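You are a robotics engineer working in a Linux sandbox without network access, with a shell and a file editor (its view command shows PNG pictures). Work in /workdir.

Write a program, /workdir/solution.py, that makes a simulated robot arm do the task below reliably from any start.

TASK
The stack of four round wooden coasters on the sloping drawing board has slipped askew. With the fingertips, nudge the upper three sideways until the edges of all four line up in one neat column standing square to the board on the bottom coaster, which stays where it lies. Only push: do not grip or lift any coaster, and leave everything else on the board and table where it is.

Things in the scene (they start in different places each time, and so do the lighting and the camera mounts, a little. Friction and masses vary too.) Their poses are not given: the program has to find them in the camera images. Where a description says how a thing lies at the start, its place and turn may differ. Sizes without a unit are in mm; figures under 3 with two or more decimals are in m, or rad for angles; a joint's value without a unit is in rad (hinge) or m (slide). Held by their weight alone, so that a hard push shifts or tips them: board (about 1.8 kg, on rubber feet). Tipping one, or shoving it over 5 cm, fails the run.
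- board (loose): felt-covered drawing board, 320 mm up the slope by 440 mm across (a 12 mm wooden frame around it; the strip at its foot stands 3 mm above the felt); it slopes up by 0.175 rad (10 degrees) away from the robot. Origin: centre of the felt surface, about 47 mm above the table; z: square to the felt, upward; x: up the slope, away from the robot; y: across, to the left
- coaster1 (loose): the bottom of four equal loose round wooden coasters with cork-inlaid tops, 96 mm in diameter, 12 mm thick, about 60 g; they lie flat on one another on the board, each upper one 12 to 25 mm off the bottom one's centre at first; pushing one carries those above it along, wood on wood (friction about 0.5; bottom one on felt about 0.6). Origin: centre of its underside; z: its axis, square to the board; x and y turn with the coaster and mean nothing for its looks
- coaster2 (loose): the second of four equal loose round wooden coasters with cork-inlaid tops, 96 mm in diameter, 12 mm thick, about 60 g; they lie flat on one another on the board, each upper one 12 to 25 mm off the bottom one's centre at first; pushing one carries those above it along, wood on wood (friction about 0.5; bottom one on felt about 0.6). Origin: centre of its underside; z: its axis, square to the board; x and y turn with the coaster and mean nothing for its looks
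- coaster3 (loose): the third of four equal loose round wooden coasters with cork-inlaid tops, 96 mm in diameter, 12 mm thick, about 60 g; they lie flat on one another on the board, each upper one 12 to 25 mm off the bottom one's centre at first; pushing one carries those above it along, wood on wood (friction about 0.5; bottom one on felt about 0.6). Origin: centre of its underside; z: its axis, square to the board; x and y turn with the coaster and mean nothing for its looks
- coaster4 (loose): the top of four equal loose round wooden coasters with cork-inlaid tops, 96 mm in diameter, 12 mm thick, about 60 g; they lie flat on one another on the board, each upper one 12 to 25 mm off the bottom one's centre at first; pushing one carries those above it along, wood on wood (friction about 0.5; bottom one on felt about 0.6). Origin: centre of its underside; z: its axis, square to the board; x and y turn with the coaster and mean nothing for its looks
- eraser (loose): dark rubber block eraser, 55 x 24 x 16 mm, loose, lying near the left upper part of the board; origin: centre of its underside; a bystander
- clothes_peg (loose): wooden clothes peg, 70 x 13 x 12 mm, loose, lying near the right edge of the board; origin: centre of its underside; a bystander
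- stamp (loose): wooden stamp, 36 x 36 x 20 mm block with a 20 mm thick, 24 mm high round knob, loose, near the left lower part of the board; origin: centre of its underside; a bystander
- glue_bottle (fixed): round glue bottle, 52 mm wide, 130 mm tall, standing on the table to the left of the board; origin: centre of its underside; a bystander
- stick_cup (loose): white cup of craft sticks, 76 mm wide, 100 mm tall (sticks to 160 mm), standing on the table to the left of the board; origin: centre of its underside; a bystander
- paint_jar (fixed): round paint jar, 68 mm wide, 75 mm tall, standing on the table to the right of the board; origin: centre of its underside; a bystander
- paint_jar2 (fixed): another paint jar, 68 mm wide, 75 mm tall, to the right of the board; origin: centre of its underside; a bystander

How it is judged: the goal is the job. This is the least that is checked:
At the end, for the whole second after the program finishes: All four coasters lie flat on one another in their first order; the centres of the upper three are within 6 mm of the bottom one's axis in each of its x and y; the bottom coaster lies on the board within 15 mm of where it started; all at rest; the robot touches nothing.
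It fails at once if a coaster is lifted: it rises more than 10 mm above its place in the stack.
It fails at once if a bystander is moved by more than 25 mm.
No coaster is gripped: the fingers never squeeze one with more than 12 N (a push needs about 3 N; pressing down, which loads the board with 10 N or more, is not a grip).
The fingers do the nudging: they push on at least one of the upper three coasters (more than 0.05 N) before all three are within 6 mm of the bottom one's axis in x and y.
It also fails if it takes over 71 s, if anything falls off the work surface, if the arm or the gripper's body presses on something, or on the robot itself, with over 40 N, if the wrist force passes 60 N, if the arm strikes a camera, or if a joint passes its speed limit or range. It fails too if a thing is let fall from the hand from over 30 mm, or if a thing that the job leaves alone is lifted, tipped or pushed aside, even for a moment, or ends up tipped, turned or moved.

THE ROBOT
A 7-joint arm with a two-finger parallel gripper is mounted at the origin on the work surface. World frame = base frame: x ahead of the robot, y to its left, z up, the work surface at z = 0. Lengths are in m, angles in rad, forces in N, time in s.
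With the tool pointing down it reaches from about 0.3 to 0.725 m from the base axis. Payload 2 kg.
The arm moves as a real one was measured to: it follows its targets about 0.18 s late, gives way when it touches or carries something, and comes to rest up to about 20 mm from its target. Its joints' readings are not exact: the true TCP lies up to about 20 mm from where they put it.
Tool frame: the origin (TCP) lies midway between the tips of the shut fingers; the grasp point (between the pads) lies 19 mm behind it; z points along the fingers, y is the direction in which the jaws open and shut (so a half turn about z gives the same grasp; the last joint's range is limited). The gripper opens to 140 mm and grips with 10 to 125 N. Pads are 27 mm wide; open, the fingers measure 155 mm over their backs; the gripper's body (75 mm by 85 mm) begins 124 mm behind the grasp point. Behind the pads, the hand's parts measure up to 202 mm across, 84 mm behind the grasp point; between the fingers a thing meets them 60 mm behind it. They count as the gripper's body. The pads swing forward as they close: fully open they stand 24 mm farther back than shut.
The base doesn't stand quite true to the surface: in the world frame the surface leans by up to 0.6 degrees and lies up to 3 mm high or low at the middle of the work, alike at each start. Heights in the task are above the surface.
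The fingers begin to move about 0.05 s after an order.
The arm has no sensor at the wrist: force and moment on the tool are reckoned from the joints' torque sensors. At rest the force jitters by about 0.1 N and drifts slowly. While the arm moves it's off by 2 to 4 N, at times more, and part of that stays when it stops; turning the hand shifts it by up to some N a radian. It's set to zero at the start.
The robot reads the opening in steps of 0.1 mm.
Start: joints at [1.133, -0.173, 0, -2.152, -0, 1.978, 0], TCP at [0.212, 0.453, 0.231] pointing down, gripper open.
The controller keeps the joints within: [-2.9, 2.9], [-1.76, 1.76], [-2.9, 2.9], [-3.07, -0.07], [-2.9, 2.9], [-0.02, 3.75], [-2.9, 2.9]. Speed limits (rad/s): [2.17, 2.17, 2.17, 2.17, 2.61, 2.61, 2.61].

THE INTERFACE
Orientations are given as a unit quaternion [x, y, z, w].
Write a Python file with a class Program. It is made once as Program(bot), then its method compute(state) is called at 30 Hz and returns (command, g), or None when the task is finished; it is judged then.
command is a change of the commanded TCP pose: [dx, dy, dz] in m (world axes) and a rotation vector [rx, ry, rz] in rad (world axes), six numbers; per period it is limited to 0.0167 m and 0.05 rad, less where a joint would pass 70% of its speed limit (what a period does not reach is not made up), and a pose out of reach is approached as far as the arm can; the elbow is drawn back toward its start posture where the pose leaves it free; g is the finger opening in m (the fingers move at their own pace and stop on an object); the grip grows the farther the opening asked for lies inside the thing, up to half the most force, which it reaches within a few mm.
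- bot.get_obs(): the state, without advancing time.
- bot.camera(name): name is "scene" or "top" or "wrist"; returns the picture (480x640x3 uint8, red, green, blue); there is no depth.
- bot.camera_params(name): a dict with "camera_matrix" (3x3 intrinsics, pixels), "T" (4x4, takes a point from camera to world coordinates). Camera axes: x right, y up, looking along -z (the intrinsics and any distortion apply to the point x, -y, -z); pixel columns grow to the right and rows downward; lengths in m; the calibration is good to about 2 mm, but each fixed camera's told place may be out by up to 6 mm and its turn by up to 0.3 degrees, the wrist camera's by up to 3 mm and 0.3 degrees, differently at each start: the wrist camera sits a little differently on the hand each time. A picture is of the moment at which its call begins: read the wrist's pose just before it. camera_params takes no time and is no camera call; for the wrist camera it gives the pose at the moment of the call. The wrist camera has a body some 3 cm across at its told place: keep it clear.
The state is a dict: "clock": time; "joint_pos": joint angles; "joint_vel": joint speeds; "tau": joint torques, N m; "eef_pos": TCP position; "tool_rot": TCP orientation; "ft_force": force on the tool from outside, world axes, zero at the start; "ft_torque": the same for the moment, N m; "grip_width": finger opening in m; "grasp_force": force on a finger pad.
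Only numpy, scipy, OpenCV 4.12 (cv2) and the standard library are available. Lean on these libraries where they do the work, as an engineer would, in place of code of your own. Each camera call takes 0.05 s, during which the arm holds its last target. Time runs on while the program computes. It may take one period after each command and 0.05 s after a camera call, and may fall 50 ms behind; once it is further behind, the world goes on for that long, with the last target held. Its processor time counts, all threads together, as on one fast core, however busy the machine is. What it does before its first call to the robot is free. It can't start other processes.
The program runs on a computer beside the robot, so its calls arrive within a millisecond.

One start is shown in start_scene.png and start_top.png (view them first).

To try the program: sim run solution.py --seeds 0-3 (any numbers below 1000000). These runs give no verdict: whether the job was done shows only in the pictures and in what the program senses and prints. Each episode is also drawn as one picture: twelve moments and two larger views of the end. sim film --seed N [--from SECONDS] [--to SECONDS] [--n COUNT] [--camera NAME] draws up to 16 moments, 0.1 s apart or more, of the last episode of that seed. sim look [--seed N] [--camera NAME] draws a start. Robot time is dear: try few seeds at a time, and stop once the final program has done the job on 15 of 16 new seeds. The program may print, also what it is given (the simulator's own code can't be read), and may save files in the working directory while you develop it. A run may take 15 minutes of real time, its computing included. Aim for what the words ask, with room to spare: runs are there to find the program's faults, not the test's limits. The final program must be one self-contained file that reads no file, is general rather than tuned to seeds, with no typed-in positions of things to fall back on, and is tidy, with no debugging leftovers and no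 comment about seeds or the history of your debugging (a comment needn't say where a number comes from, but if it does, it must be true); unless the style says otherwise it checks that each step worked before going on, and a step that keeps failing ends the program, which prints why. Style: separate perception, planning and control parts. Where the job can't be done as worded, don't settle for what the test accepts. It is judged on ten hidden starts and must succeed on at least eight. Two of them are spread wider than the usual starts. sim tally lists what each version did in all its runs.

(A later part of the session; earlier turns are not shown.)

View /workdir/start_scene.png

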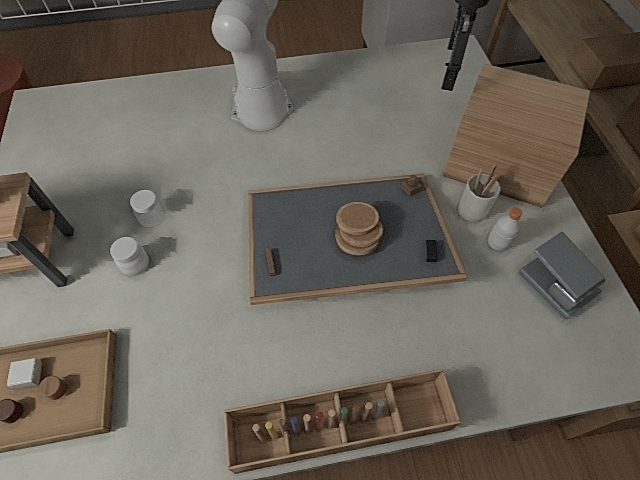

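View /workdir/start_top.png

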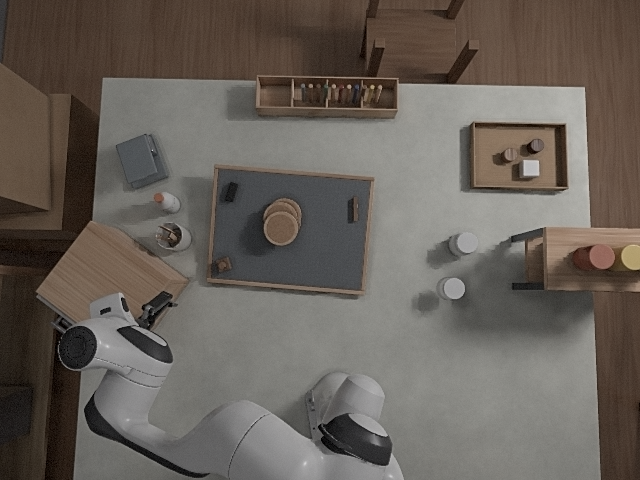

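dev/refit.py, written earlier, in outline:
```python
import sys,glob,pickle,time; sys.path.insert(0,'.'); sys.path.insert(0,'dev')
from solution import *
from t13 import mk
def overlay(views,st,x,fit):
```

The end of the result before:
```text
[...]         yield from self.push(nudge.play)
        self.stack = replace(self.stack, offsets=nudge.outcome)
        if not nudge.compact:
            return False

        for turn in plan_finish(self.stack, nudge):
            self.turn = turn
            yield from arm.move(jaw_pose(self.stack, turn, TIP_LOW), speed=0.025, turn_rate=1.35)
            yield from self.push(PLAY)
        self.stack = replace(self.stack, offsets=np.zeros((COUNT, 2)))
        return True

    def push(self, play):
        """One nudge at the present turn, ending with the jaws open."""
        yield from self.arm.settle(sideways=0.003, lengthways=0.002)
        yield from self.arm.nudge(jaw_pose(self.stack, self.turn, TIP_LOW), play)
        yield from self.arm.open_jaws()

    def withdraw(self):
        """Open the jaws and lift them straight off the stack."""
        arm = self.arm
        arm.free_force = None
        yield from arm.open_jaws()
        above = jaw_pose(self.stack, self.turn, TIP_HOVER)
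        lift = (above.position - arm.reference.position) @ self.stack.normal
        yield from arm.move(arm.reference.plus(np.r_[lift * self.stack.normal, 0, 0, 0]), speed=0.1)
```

```bash
cd /workdir; sim run solution.py --seeds 100-107
```

```text
seed 100: ran (50.67 s, 0.82 s of it while the program computed)
  peaks (forces smoothed over 0.04 s; joint_speed as a share of its limit): {'wrist_N': 1.44, 'joint_speed': 0.72}
  printed:
    Offsets seen from three sides (mm): [[-11.8, 15.9], [-12.6, -12.6], [10.1, -6.8]]
    Offsets seen from above (mm): [[-0.5, 16.6], [2.3, -12.1], [2.7, -6.4]]
    Offsets seen from above (mm): [[-6.3, 7.0], [-7.9, -5.9], [-8.5, -3.5]]
    Offsets seen from three sides (mm): [[0.2, 0.0], [-0.9, -0.8], [-0.1, -1.6]]
    Done: the coasters are seen to line up within 1.6 mm.
    The bottom one is seen 1.4 mm from where it lay.
seed 101: ran (64.36 s, 0.88 s of it while the program computed)
  peaks (forces smoothed over 0.04 s; joint_speed as a share of its limit): {'wrist_N': 3.29, 'joint_speed': 0.72}
  printed:
    Offsets seen from three sides (mm): [[9.7, -21.0], [10.6, 8.5], [-14.0, 11.1]]
    Offsets seen from above (mm): [[-4.3, -16.6], [3.3, 7.9], [0.3, 0.9]]
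    Offsets seen from three sides (mm): [[-0.1, -2.6], [-0.1, -0.6], [-0.0, 7.7]]
    Offsets seen from above (mm): [[-6.6, -5.7], [-3.1, -0.7], [-0.3, 0.7]]
    Giving up: a coaster is still 8.7 mm out and time is short.
seed 102: ran (50.68 s, 1.0 s of it while the program computed)
  peaks (forces smoothed over 0.04 s; joint_speed as a share of its limit): {'wrist_N': 1.96, 'joint_speed': 0.71}
  printed:
    Offsets seen from three sides (mm): [[21.6, 1.9], [-1.0, 18.4], [-9.2, -11.6]]
    Offsets seen from above (mm): [[0.8, 2.1], [-0.5, 18.8], [0.3, -11.7]]
    Offsets seen from above (mm): [[1.2, 2.3], [-8.8, 8.4], [-12.7, -4.0]]
    Offsets seen from three sides (mm): [[0.5, -0.0], [-0.2, -0.8], [0.2, -2.3]]
    Done: the coasters are seen to line up within 2.3 mm.
    The bottom one is seen 1.0 mm from where it lay.
seed 103: ran (56.63 s, 0.86 s of it while the program computed)
  peaks (forces smoothed over 0.04 s; joint_speed as a share of its limit): {'wrist_N': 1.72, 'joint_speed': 0.69}
  printed:
    Offsets seen from three sides (mm): [[10.9, 14.5], [-18.2, 9.9], [-0.9, -21.6]]
    Offsets seen from above (mm): [[-4.7, 10.7], [-11.6, 19.6], [4.1, -12.0]]
    Offsets seen from above (mm): [[-0.4, 7.8], [-1.7, 16.8], [-0.2, -13.9]]
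    Offsets seen from above (mm): [[-8.9, 9.3], [-10.0, 8.2], [-14.2, -4.8]]
    Offsets seen from three sides (mm): [[-0.8, -0.2], [-1.2, -0.3], [-1.1, -1.7]]
    Done: the coasters are seen to line up within 2.0 mm.
    The bottom one is seen 2.0 mm from where it lay.
seed 104: ran (46.38 s, 0.85 s of it while the program computed)
  peaks (forces smoothed over 0.04 s; joint_speed as a share of its limit): {'wrist_N': 1.77, 'joint_speed': 0.71}
  printed:
    Offsets seen from three sides (mm): [[20.3, -2.9], [16.3, 12.8], [-18.2, 5.0]]
    Offsets seen from above (mm): [[6.4, -3.8], [4.1, 12.2], [-2.0, 6.4]]
    Offsets seen from three sides (mm): [[1.4, 0.1], [0.2, 0.5], [0.2, -1.4]]
    Done: the coasters are seen to line up within 1.4 mm.
    The bottom one is seen 1.7 mm from where it lay.
seed 105: ran (46.31 s, 0.71 s of it while the program computed)
  peaks (forces smoothed over 0.04 s; joint_speed as a share of its limit): {'wrist_N': 2.42, 'joint_speed': 0.72}
  printed:
    Offsets seen from three sides (mm): [[19.3, -0.3], [-11.3, 13.7], [-16.8, -3.6]]
    Offsets seen from above (mm): [[5.8, 1.2], [-0.3, 13.4], [-0.3, -5.4]]
    Offsets seen from three sides (mm): [[1.7, -0.2], [0.0, -0.2], [0.4, -2.0]]
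    Done: the coasters are seen to line up within 2.1 mm.
    The bottom one is seen 0.9 mm from where it lay.
seed 106: ran (53.61 s, 1.02 s of it while the program computed)
  peaks (forces smoothed over 0.04 s; joint_speed as a share of its limit): {'wrist_N': 1.38, 'joint_speed': 0.69}
  printed:
    Offsets seen from three sides (mm): [[-15.6, -12.0], [9.5, -17.6], [2.8, 12.8]]
    Offsets seen from above (mm): [[-18.1, -2.5], [4.7, -9.1], [-19.1, 11.6]]
    Offsets seen from above (mm): [[-1.8, -6.0], [-0.5, -10.0], [0.7, 4.8]]
    Offsets seen from three sides (mm): [[-0.9, -0.1], [-1.1, -2.0], [-0.9, -0.4]]
    Done: the coasters are seen to line up within 2.3 mm.
    The bottom one is seen 1.4 mm from where it lay.
seed 107: ran (44.94 s, 1.01 s of it while the program computed)
  peaks (forces smoothed over 0.04 s; joint_speed as a share of its limit): {'wrist_N': 1.54, 'joint_speed': 0.7}
  printed:
    Offsets seen from three sides (mm): [[-14.4, -6.3], [10.5, -14.5], [18.8, 2.7]]
    Offsets seen from above (mm): [[-4.2, 3.9], [7.1, -9.6], [-1.8, 3.3]]
    Offsets seen from three sides (mm): [[-1.4, -0.4], [-1.6, -2.5], [-1.6, -0.7]]
    Done: the coasters are seen to line up within 3.0 mm.
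    The bottom one is seen 1.3 mm from where it lay.
seed 100 drawn, picture: /workdir/pics/film_28_100.png
seed 101 drawn, picture: /workdir/pics/film_28_101.png
seed 102 drawn, picture: /workdir/pics/film_28_102.png
seed 103 drawn, picture: /workdir/pics/film_28_103.png
seed 104 drawn, picture: /workdir/pics/film_28_104.png
seed 105 drawn, picture: /workdir/pics/film_28_105.png
seed 106 drawn, picture: /workdir/pics/film_28_106.png
seed 107 drawn, picture: /workdir/pics/film_28_107.png
8 run
```

```bash
cd /workdir; cat solution.py dev/wrap.py > dev/try.py; sim run dev/try.py --seeds 101; cat > dev/r101.py <<'E'
import sys; sys.path.insert(0,'dev')
from refit import *
log,views,stacks,extra=pickle.load(open(sorted(glob.glob('data/r_*'))[-1],'rb')); S=[mk(v) for v in views]; sh=find_camera_shift(S[1:5]); rows=[]
for s in stacks: print(s[0],s[2].ravel()*1000,(s[3]-stacks[1][3])@s[1]*1000)
st=Stack(stacks[1][1],stacks[1][3],stacks[0][2])
for V in (S[2:5],S[7:10]):
    V=[s.corrected(sh) for s in V]; fit=OutlineFit(V,st,False); rows.append(overlay(V,st,best(fit,st,40,.012).x,fit))
cv2.imwrite('m.png',np.vstack(rows))
E
python3 dev/r101.py
```

View /workdir/m.png

View /workdir/pics/film_28_101.png

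```text
seed 101: ran (64.37 s, 0.82 s of it while the program computed)
  peaks (forces smoothed over 0.04 s; joint_speed as a share of its limit): {'wrist_N': 3.31, 'joint_speed': 0.72}
  printed:
    Offsets seen from three sides (mm): [[9.6, -21.0], [10.5, 8.5], [-14.0, 11.2]]
      plan turn 70 play 1 [[-5.0, -15.0], [3.0, 10.0], [-1.0, 0.0]] False entry [30.   0.4  6.5] overhang 34
      closed t=16.6 tcp-base in tool [-0.  -0.6  0.5] gap 97.8
    Offsets seen from above (mm): [[-4.3, -16.6], [3.3, 7.9], [0.3, 1.0]]
      plan turn -55 play 7 [[-1.0, -11.0], [0.0, 11.0], [-3.0, 4.0]] True entry [ 0.  -2.9 11.9] overhang 21
      closed t=25.4 tcp-base in tool [ 1.6 -0.8  4.4] gap 109.8
      closed t=28.5 tcp-base in tool [0.2 0.1 0.7] gap 97.7
      closed t=32.2 tcp-base in tool [ 0.7 -0.1  0.4] gap 97.8
      closed t=36.0 tcp-base in tool [0.1 0.  0.4] gap 97.7
    Offsets seen from three sides (mm): [[-0.2, -2.6], [-0.1, -0.7], [-0.1, 7.8]]
      plan turn 30 play 1 [[-1.0, -2.0], [-1.0, 0.0], [-0.0, 1.0]] True entry [ 0.   2.3 17.5] overhang 9
      closed t=50.3 tcp-base in tool [ 0.3 -0.2  0.4] gap 97.7
      closed t=53.5 tcp-base in tool [-0.  -0.3  0.8] gap 97.8
      closed t=57.3 tcp-base in tool [ 0.4  0.1 -0. ] gap 97.8
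      closed t=61.1 tcp-base in tool [ 0.1  0.  -0. ] gap 97.6
    Offsets seen from above (mm): [[2.0, -3.4], [-3.2, -0.9], [-0.3, 0.7]]
    Giving up: a coaster is still 4.0 mm out and time is short.
      base moved [ 0.5 -0.8 -0. ] max gf 2.0 shift [-1.7  2.1  2.9]
seed 101 drawn, picture: /workdir/pics/film_29_101.png
1 run
0.0 [0. 0. 0. 0. 0. 0. 0. 0.] [-7.2  7.3 -1.9]
8.9333 [  0.    0.    9.6 -21.   10.5   8.5 -14.   11.2] [0. 0. 0.]
16.8 [  0.    0.   -4.7 -15.4   2.7   9.7  -0.7   0.3] [0. 0. 0.]
18.4 [  0.    0.   -4.3 -16.6   3.3   7.9   0.3   1. ] [0. 0. 0.]
25.6167 [  0.    0.   -0.7 -10.8   0.4  11.2  -2.7   4.3] [0. 0. 0.]
36.25 [0. 0. 0. 0. 0. 0. 0. 0.] [0. 0. 0.]
44.7 [ 0.   0.  -0.2 -2.6 -0.1 -0.7 -0.1  7.8] [ 0.5 -0.8 -0. ]
50.5 [ 0.   0.  -1.4 -1.7 -1.3  0.1 -0.4  0.7] [ 0.5 -0.8 -0. ]
61.3667 [0. 0. 0. 0. 0. 0. 0. 0.] [ 0.5 -0.8 -0. ]
62.9667 [ 0.   0.   2.  -3.4 -3.2 -0.9 -0.3  0.7] [ 0.5 -0.8 -0. ]
[ 8.5  8.5  8.5  8.5  8.5  8.5  8.5  8.5  8.5  8.5  8.5  8.6 61.4 76. ]
19.018046554747208 [  9.6 -21.   10.5   8.5 -14.1  11.1   4.5  -1.    0.4  -8.2  -1.4  -8.8   0.    0.    0. ] [np.float64(0.93125), np.float64(1.0), np.float64(1.0)]
[3.8 3.8 3.8 3.8 3.8 3.8 3.8 3.8 3.8 3.8 3.8 3.8 3.8 3.8]
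12.22552585927453 [-0.2 -2.6 -0.1 -0.7 -0.1  7.8  4.5 -1.7  0.7 -8.1 -5.4 -6.2  0.5 -0.8 -0. ] [np.float64(0.975), np.float64(1.0), np.float64(1.0)]
```

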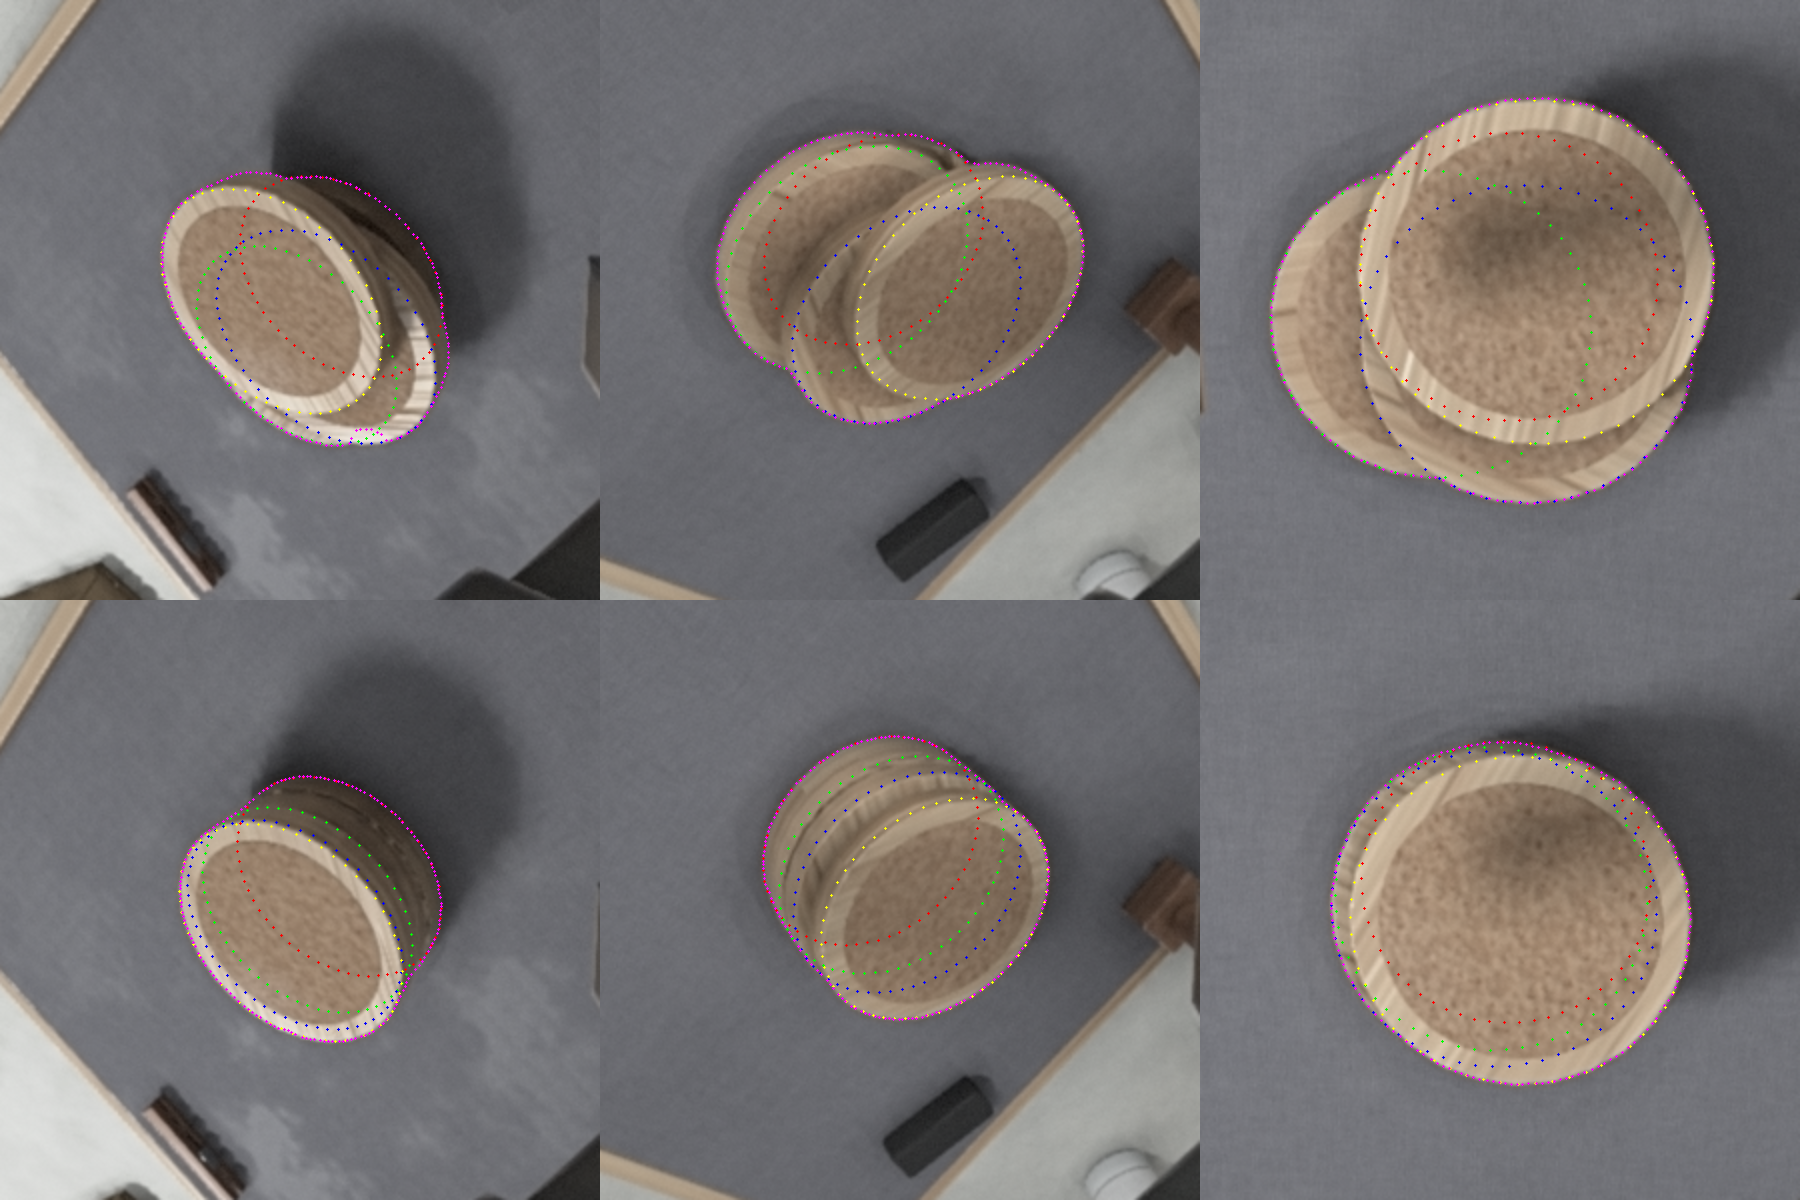

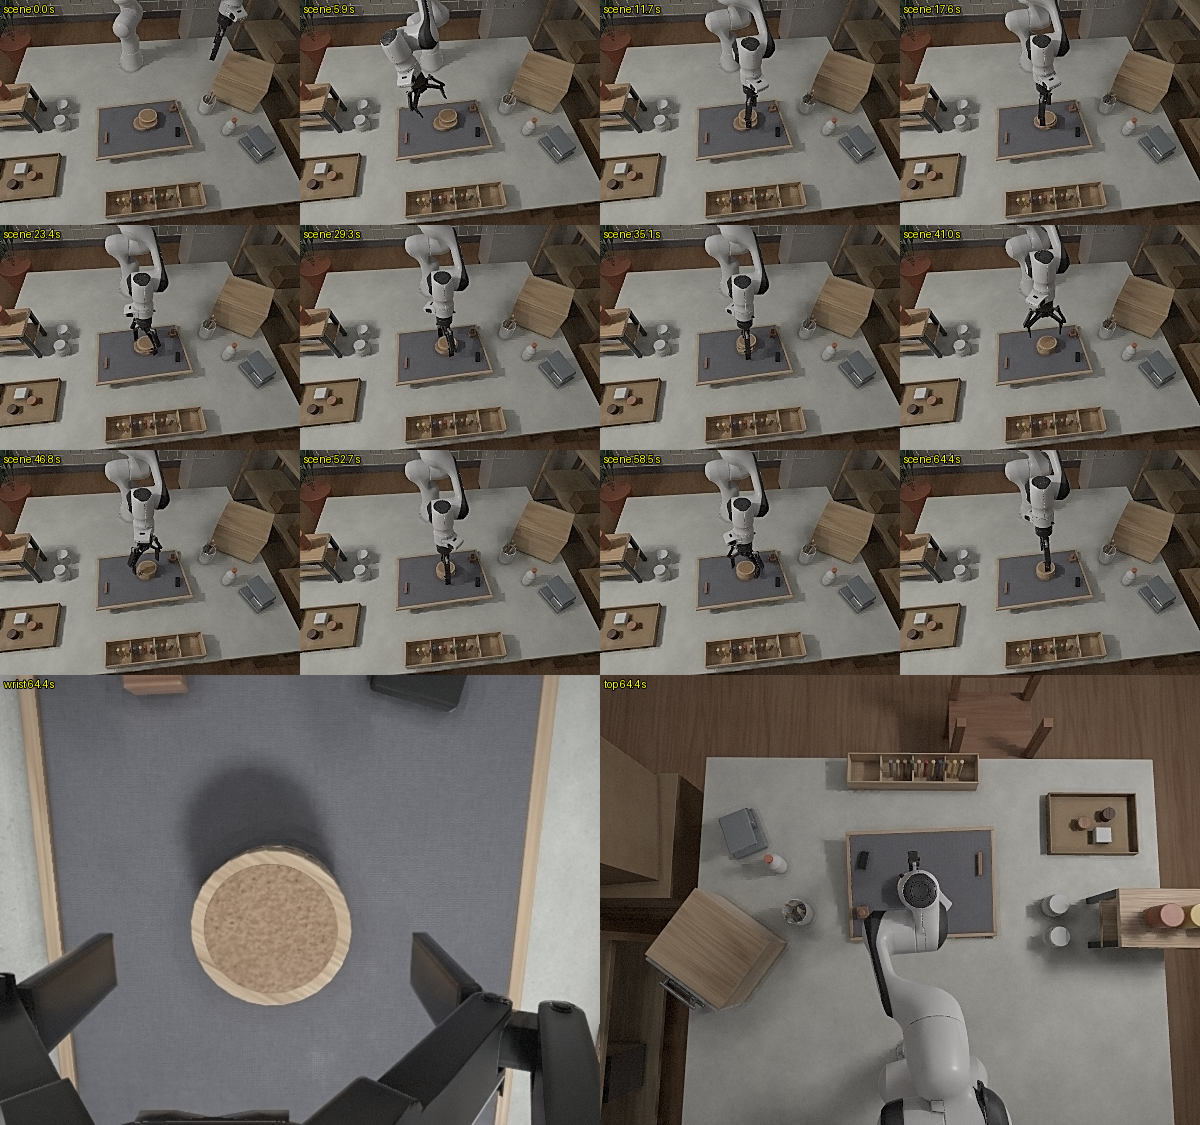

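```bash
cd /workdir; cat > dev/touch.py <<'E'
import sys,glob,pickle,numpy as np
for f in sorted(glob.glob('data/r_*'))[int(sys.argv[1]):]:
    log,views,stacks,extra=pickle.load(open(f,'rb')); out=[]; cur=[]
    for l in log:
        if l[3]<.14: cur.append((l[0]['grip_width'],l[0]['grasp_force']))
        elif cur:
            c=np.array(cur); m=c[:,1]>.02; cur=[]
            out.append('%.1f(%.2f,%d%%)'%((c[m,0].max()-c[-1,0])*500,np.median(c[m,1]),100*m[np.argmax(m):].mean()) if m.any() else '-')
        if l[3]==.14 and l[0]['grip_width']>.139 and l[0]['grasp_force']>0: out.append('BUMP%.1f'%l[0]['clock'])
    print(out)
E
python3 dev/touch.py 1
```

```text
['1.9(0.12,100%)', '15.4(0.44,100%)', '0.7(0.42,100%)', '1.2(0.27,100%)']
['BUMP13.8', 'BUMP13.8', 'BUMP13.9', 'BUMP13.9', 'BUMP13.9', 'BUMP14.0', 'BUMP14.0', 'BUMP14.1', 'BUMP14.1', 'BUMP14.1', 'BUMP14.2', 'BUMP14.2', 'BUMP14.2', 'BUMP14.2', 'BUMP14.3', 'BUMP14.3', '20.1(0.32,48%)', '16.6(0.39,76%)', '13.5(0.28,90%)', '1.0(0.06,33%)', '2.6(0.21,100%)', '9.2(0.19,28%)']
[]
['10.8(0.22,31%)', '15.1(0.39,95%)', '0.0(0.10,100%)', '1.9(0.19,100%)']
['13.9(0.08,100%)', '14.4(0.30,95%)', '3.5(0.32,100%)', '3.3(0.04,28%)']
['BUMP13.6', 'BUMP13.7', 'BUMP13.7', 'BUMP13.7', 'BUMP13.8', 'BUMP13.8', 'BUMP13.8', 'BUMP13.9', 'BUMP13.9', 'BUMP13.9', 'BUMP14.0', '20.4(0.21,58%)', '17.8(0.47,100%)', '9.3(0.26,100%)', '1.7(0.30,100%)', '4.7(0.90,100%)', '10.9(0.29,38%)']
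['14.6(0.19,100%)', '15.8(0.35,92%)', '1.4(0.11,100%)', '2.6(0.40,40%)']
['15.8(0.17,100%)', '13.6(0.38,100%)', '5.2(0.19,100%)', '8.8(0.55,100%)', '5.5(0.22,100%)', '5.9(0.22,45%)']
['10.0(0.17,84%)', '5.1(0.17,75%)', '20.7(0.39,17%)', '6.6(0.28,33%)', 'BUMP33.5', 'BUMP33.6', 'BUMP33.6', '20.9(0.10,22%)']
['14.4(0.41,100%)', '5.5(0.44,62%)', '2.8(0.30,100%)', '2.0(0.05,75%)']
['BUMP14.1', 'BUMP14.1', 'BUMP14.2', '15.5(0.50,100%)', '17.5(0.61,100%)', '4.1(0.26,87%)', '0.6(0.25,100%)']
['12.7(0.22,100%)', '12.1(0.41,75%)', '3.5(0.10,100%)', '7.2(0.13,25%)']
['13.9(0.38,52%)', '8.3(0.02,9%)', '0.0(0.35,100%)', '13.0(0.43,100%)', '6.6(0.32,33%)', '4.5(0.21,100%)']
['BUMP14.3', 'BUMP14.4', 'BUMP14.4', 'BUMP14.4', 'BUMP14.5', 'BUMP14.5', 'BUMP14.5', 'BUMP14.6', 'BUMP14.6', 'BUMP14.6', 'BUMP14.7', 'BUMP14.7', 'BUMP14.7', 'BUMP14.8', 'BUMP14.8', '2.2(0.23,100%)', '7.5(0.34,100%)', '5.3(0.16,50%)', '7.1(0.29,100%)', 'BUMP33.8', 'BUMP33.8', 'BUMP33.9', 'BUMP33.9', 'BUMP33.9', 'BUMP34.0', 'BUMP34.0', 'BUMP34.0', 'BUMP34.0', 'BUMP34.1', 'BUMP34.1', 'BUMP34.1', 'BUMP34.2', 'BUMP34.2', 'BUMP34.2', '20.8(0.11,59%)', '1.6(0.05,100%)', '1.9(0.16,75%)', '-', '0.7(0.20,100%)']
```

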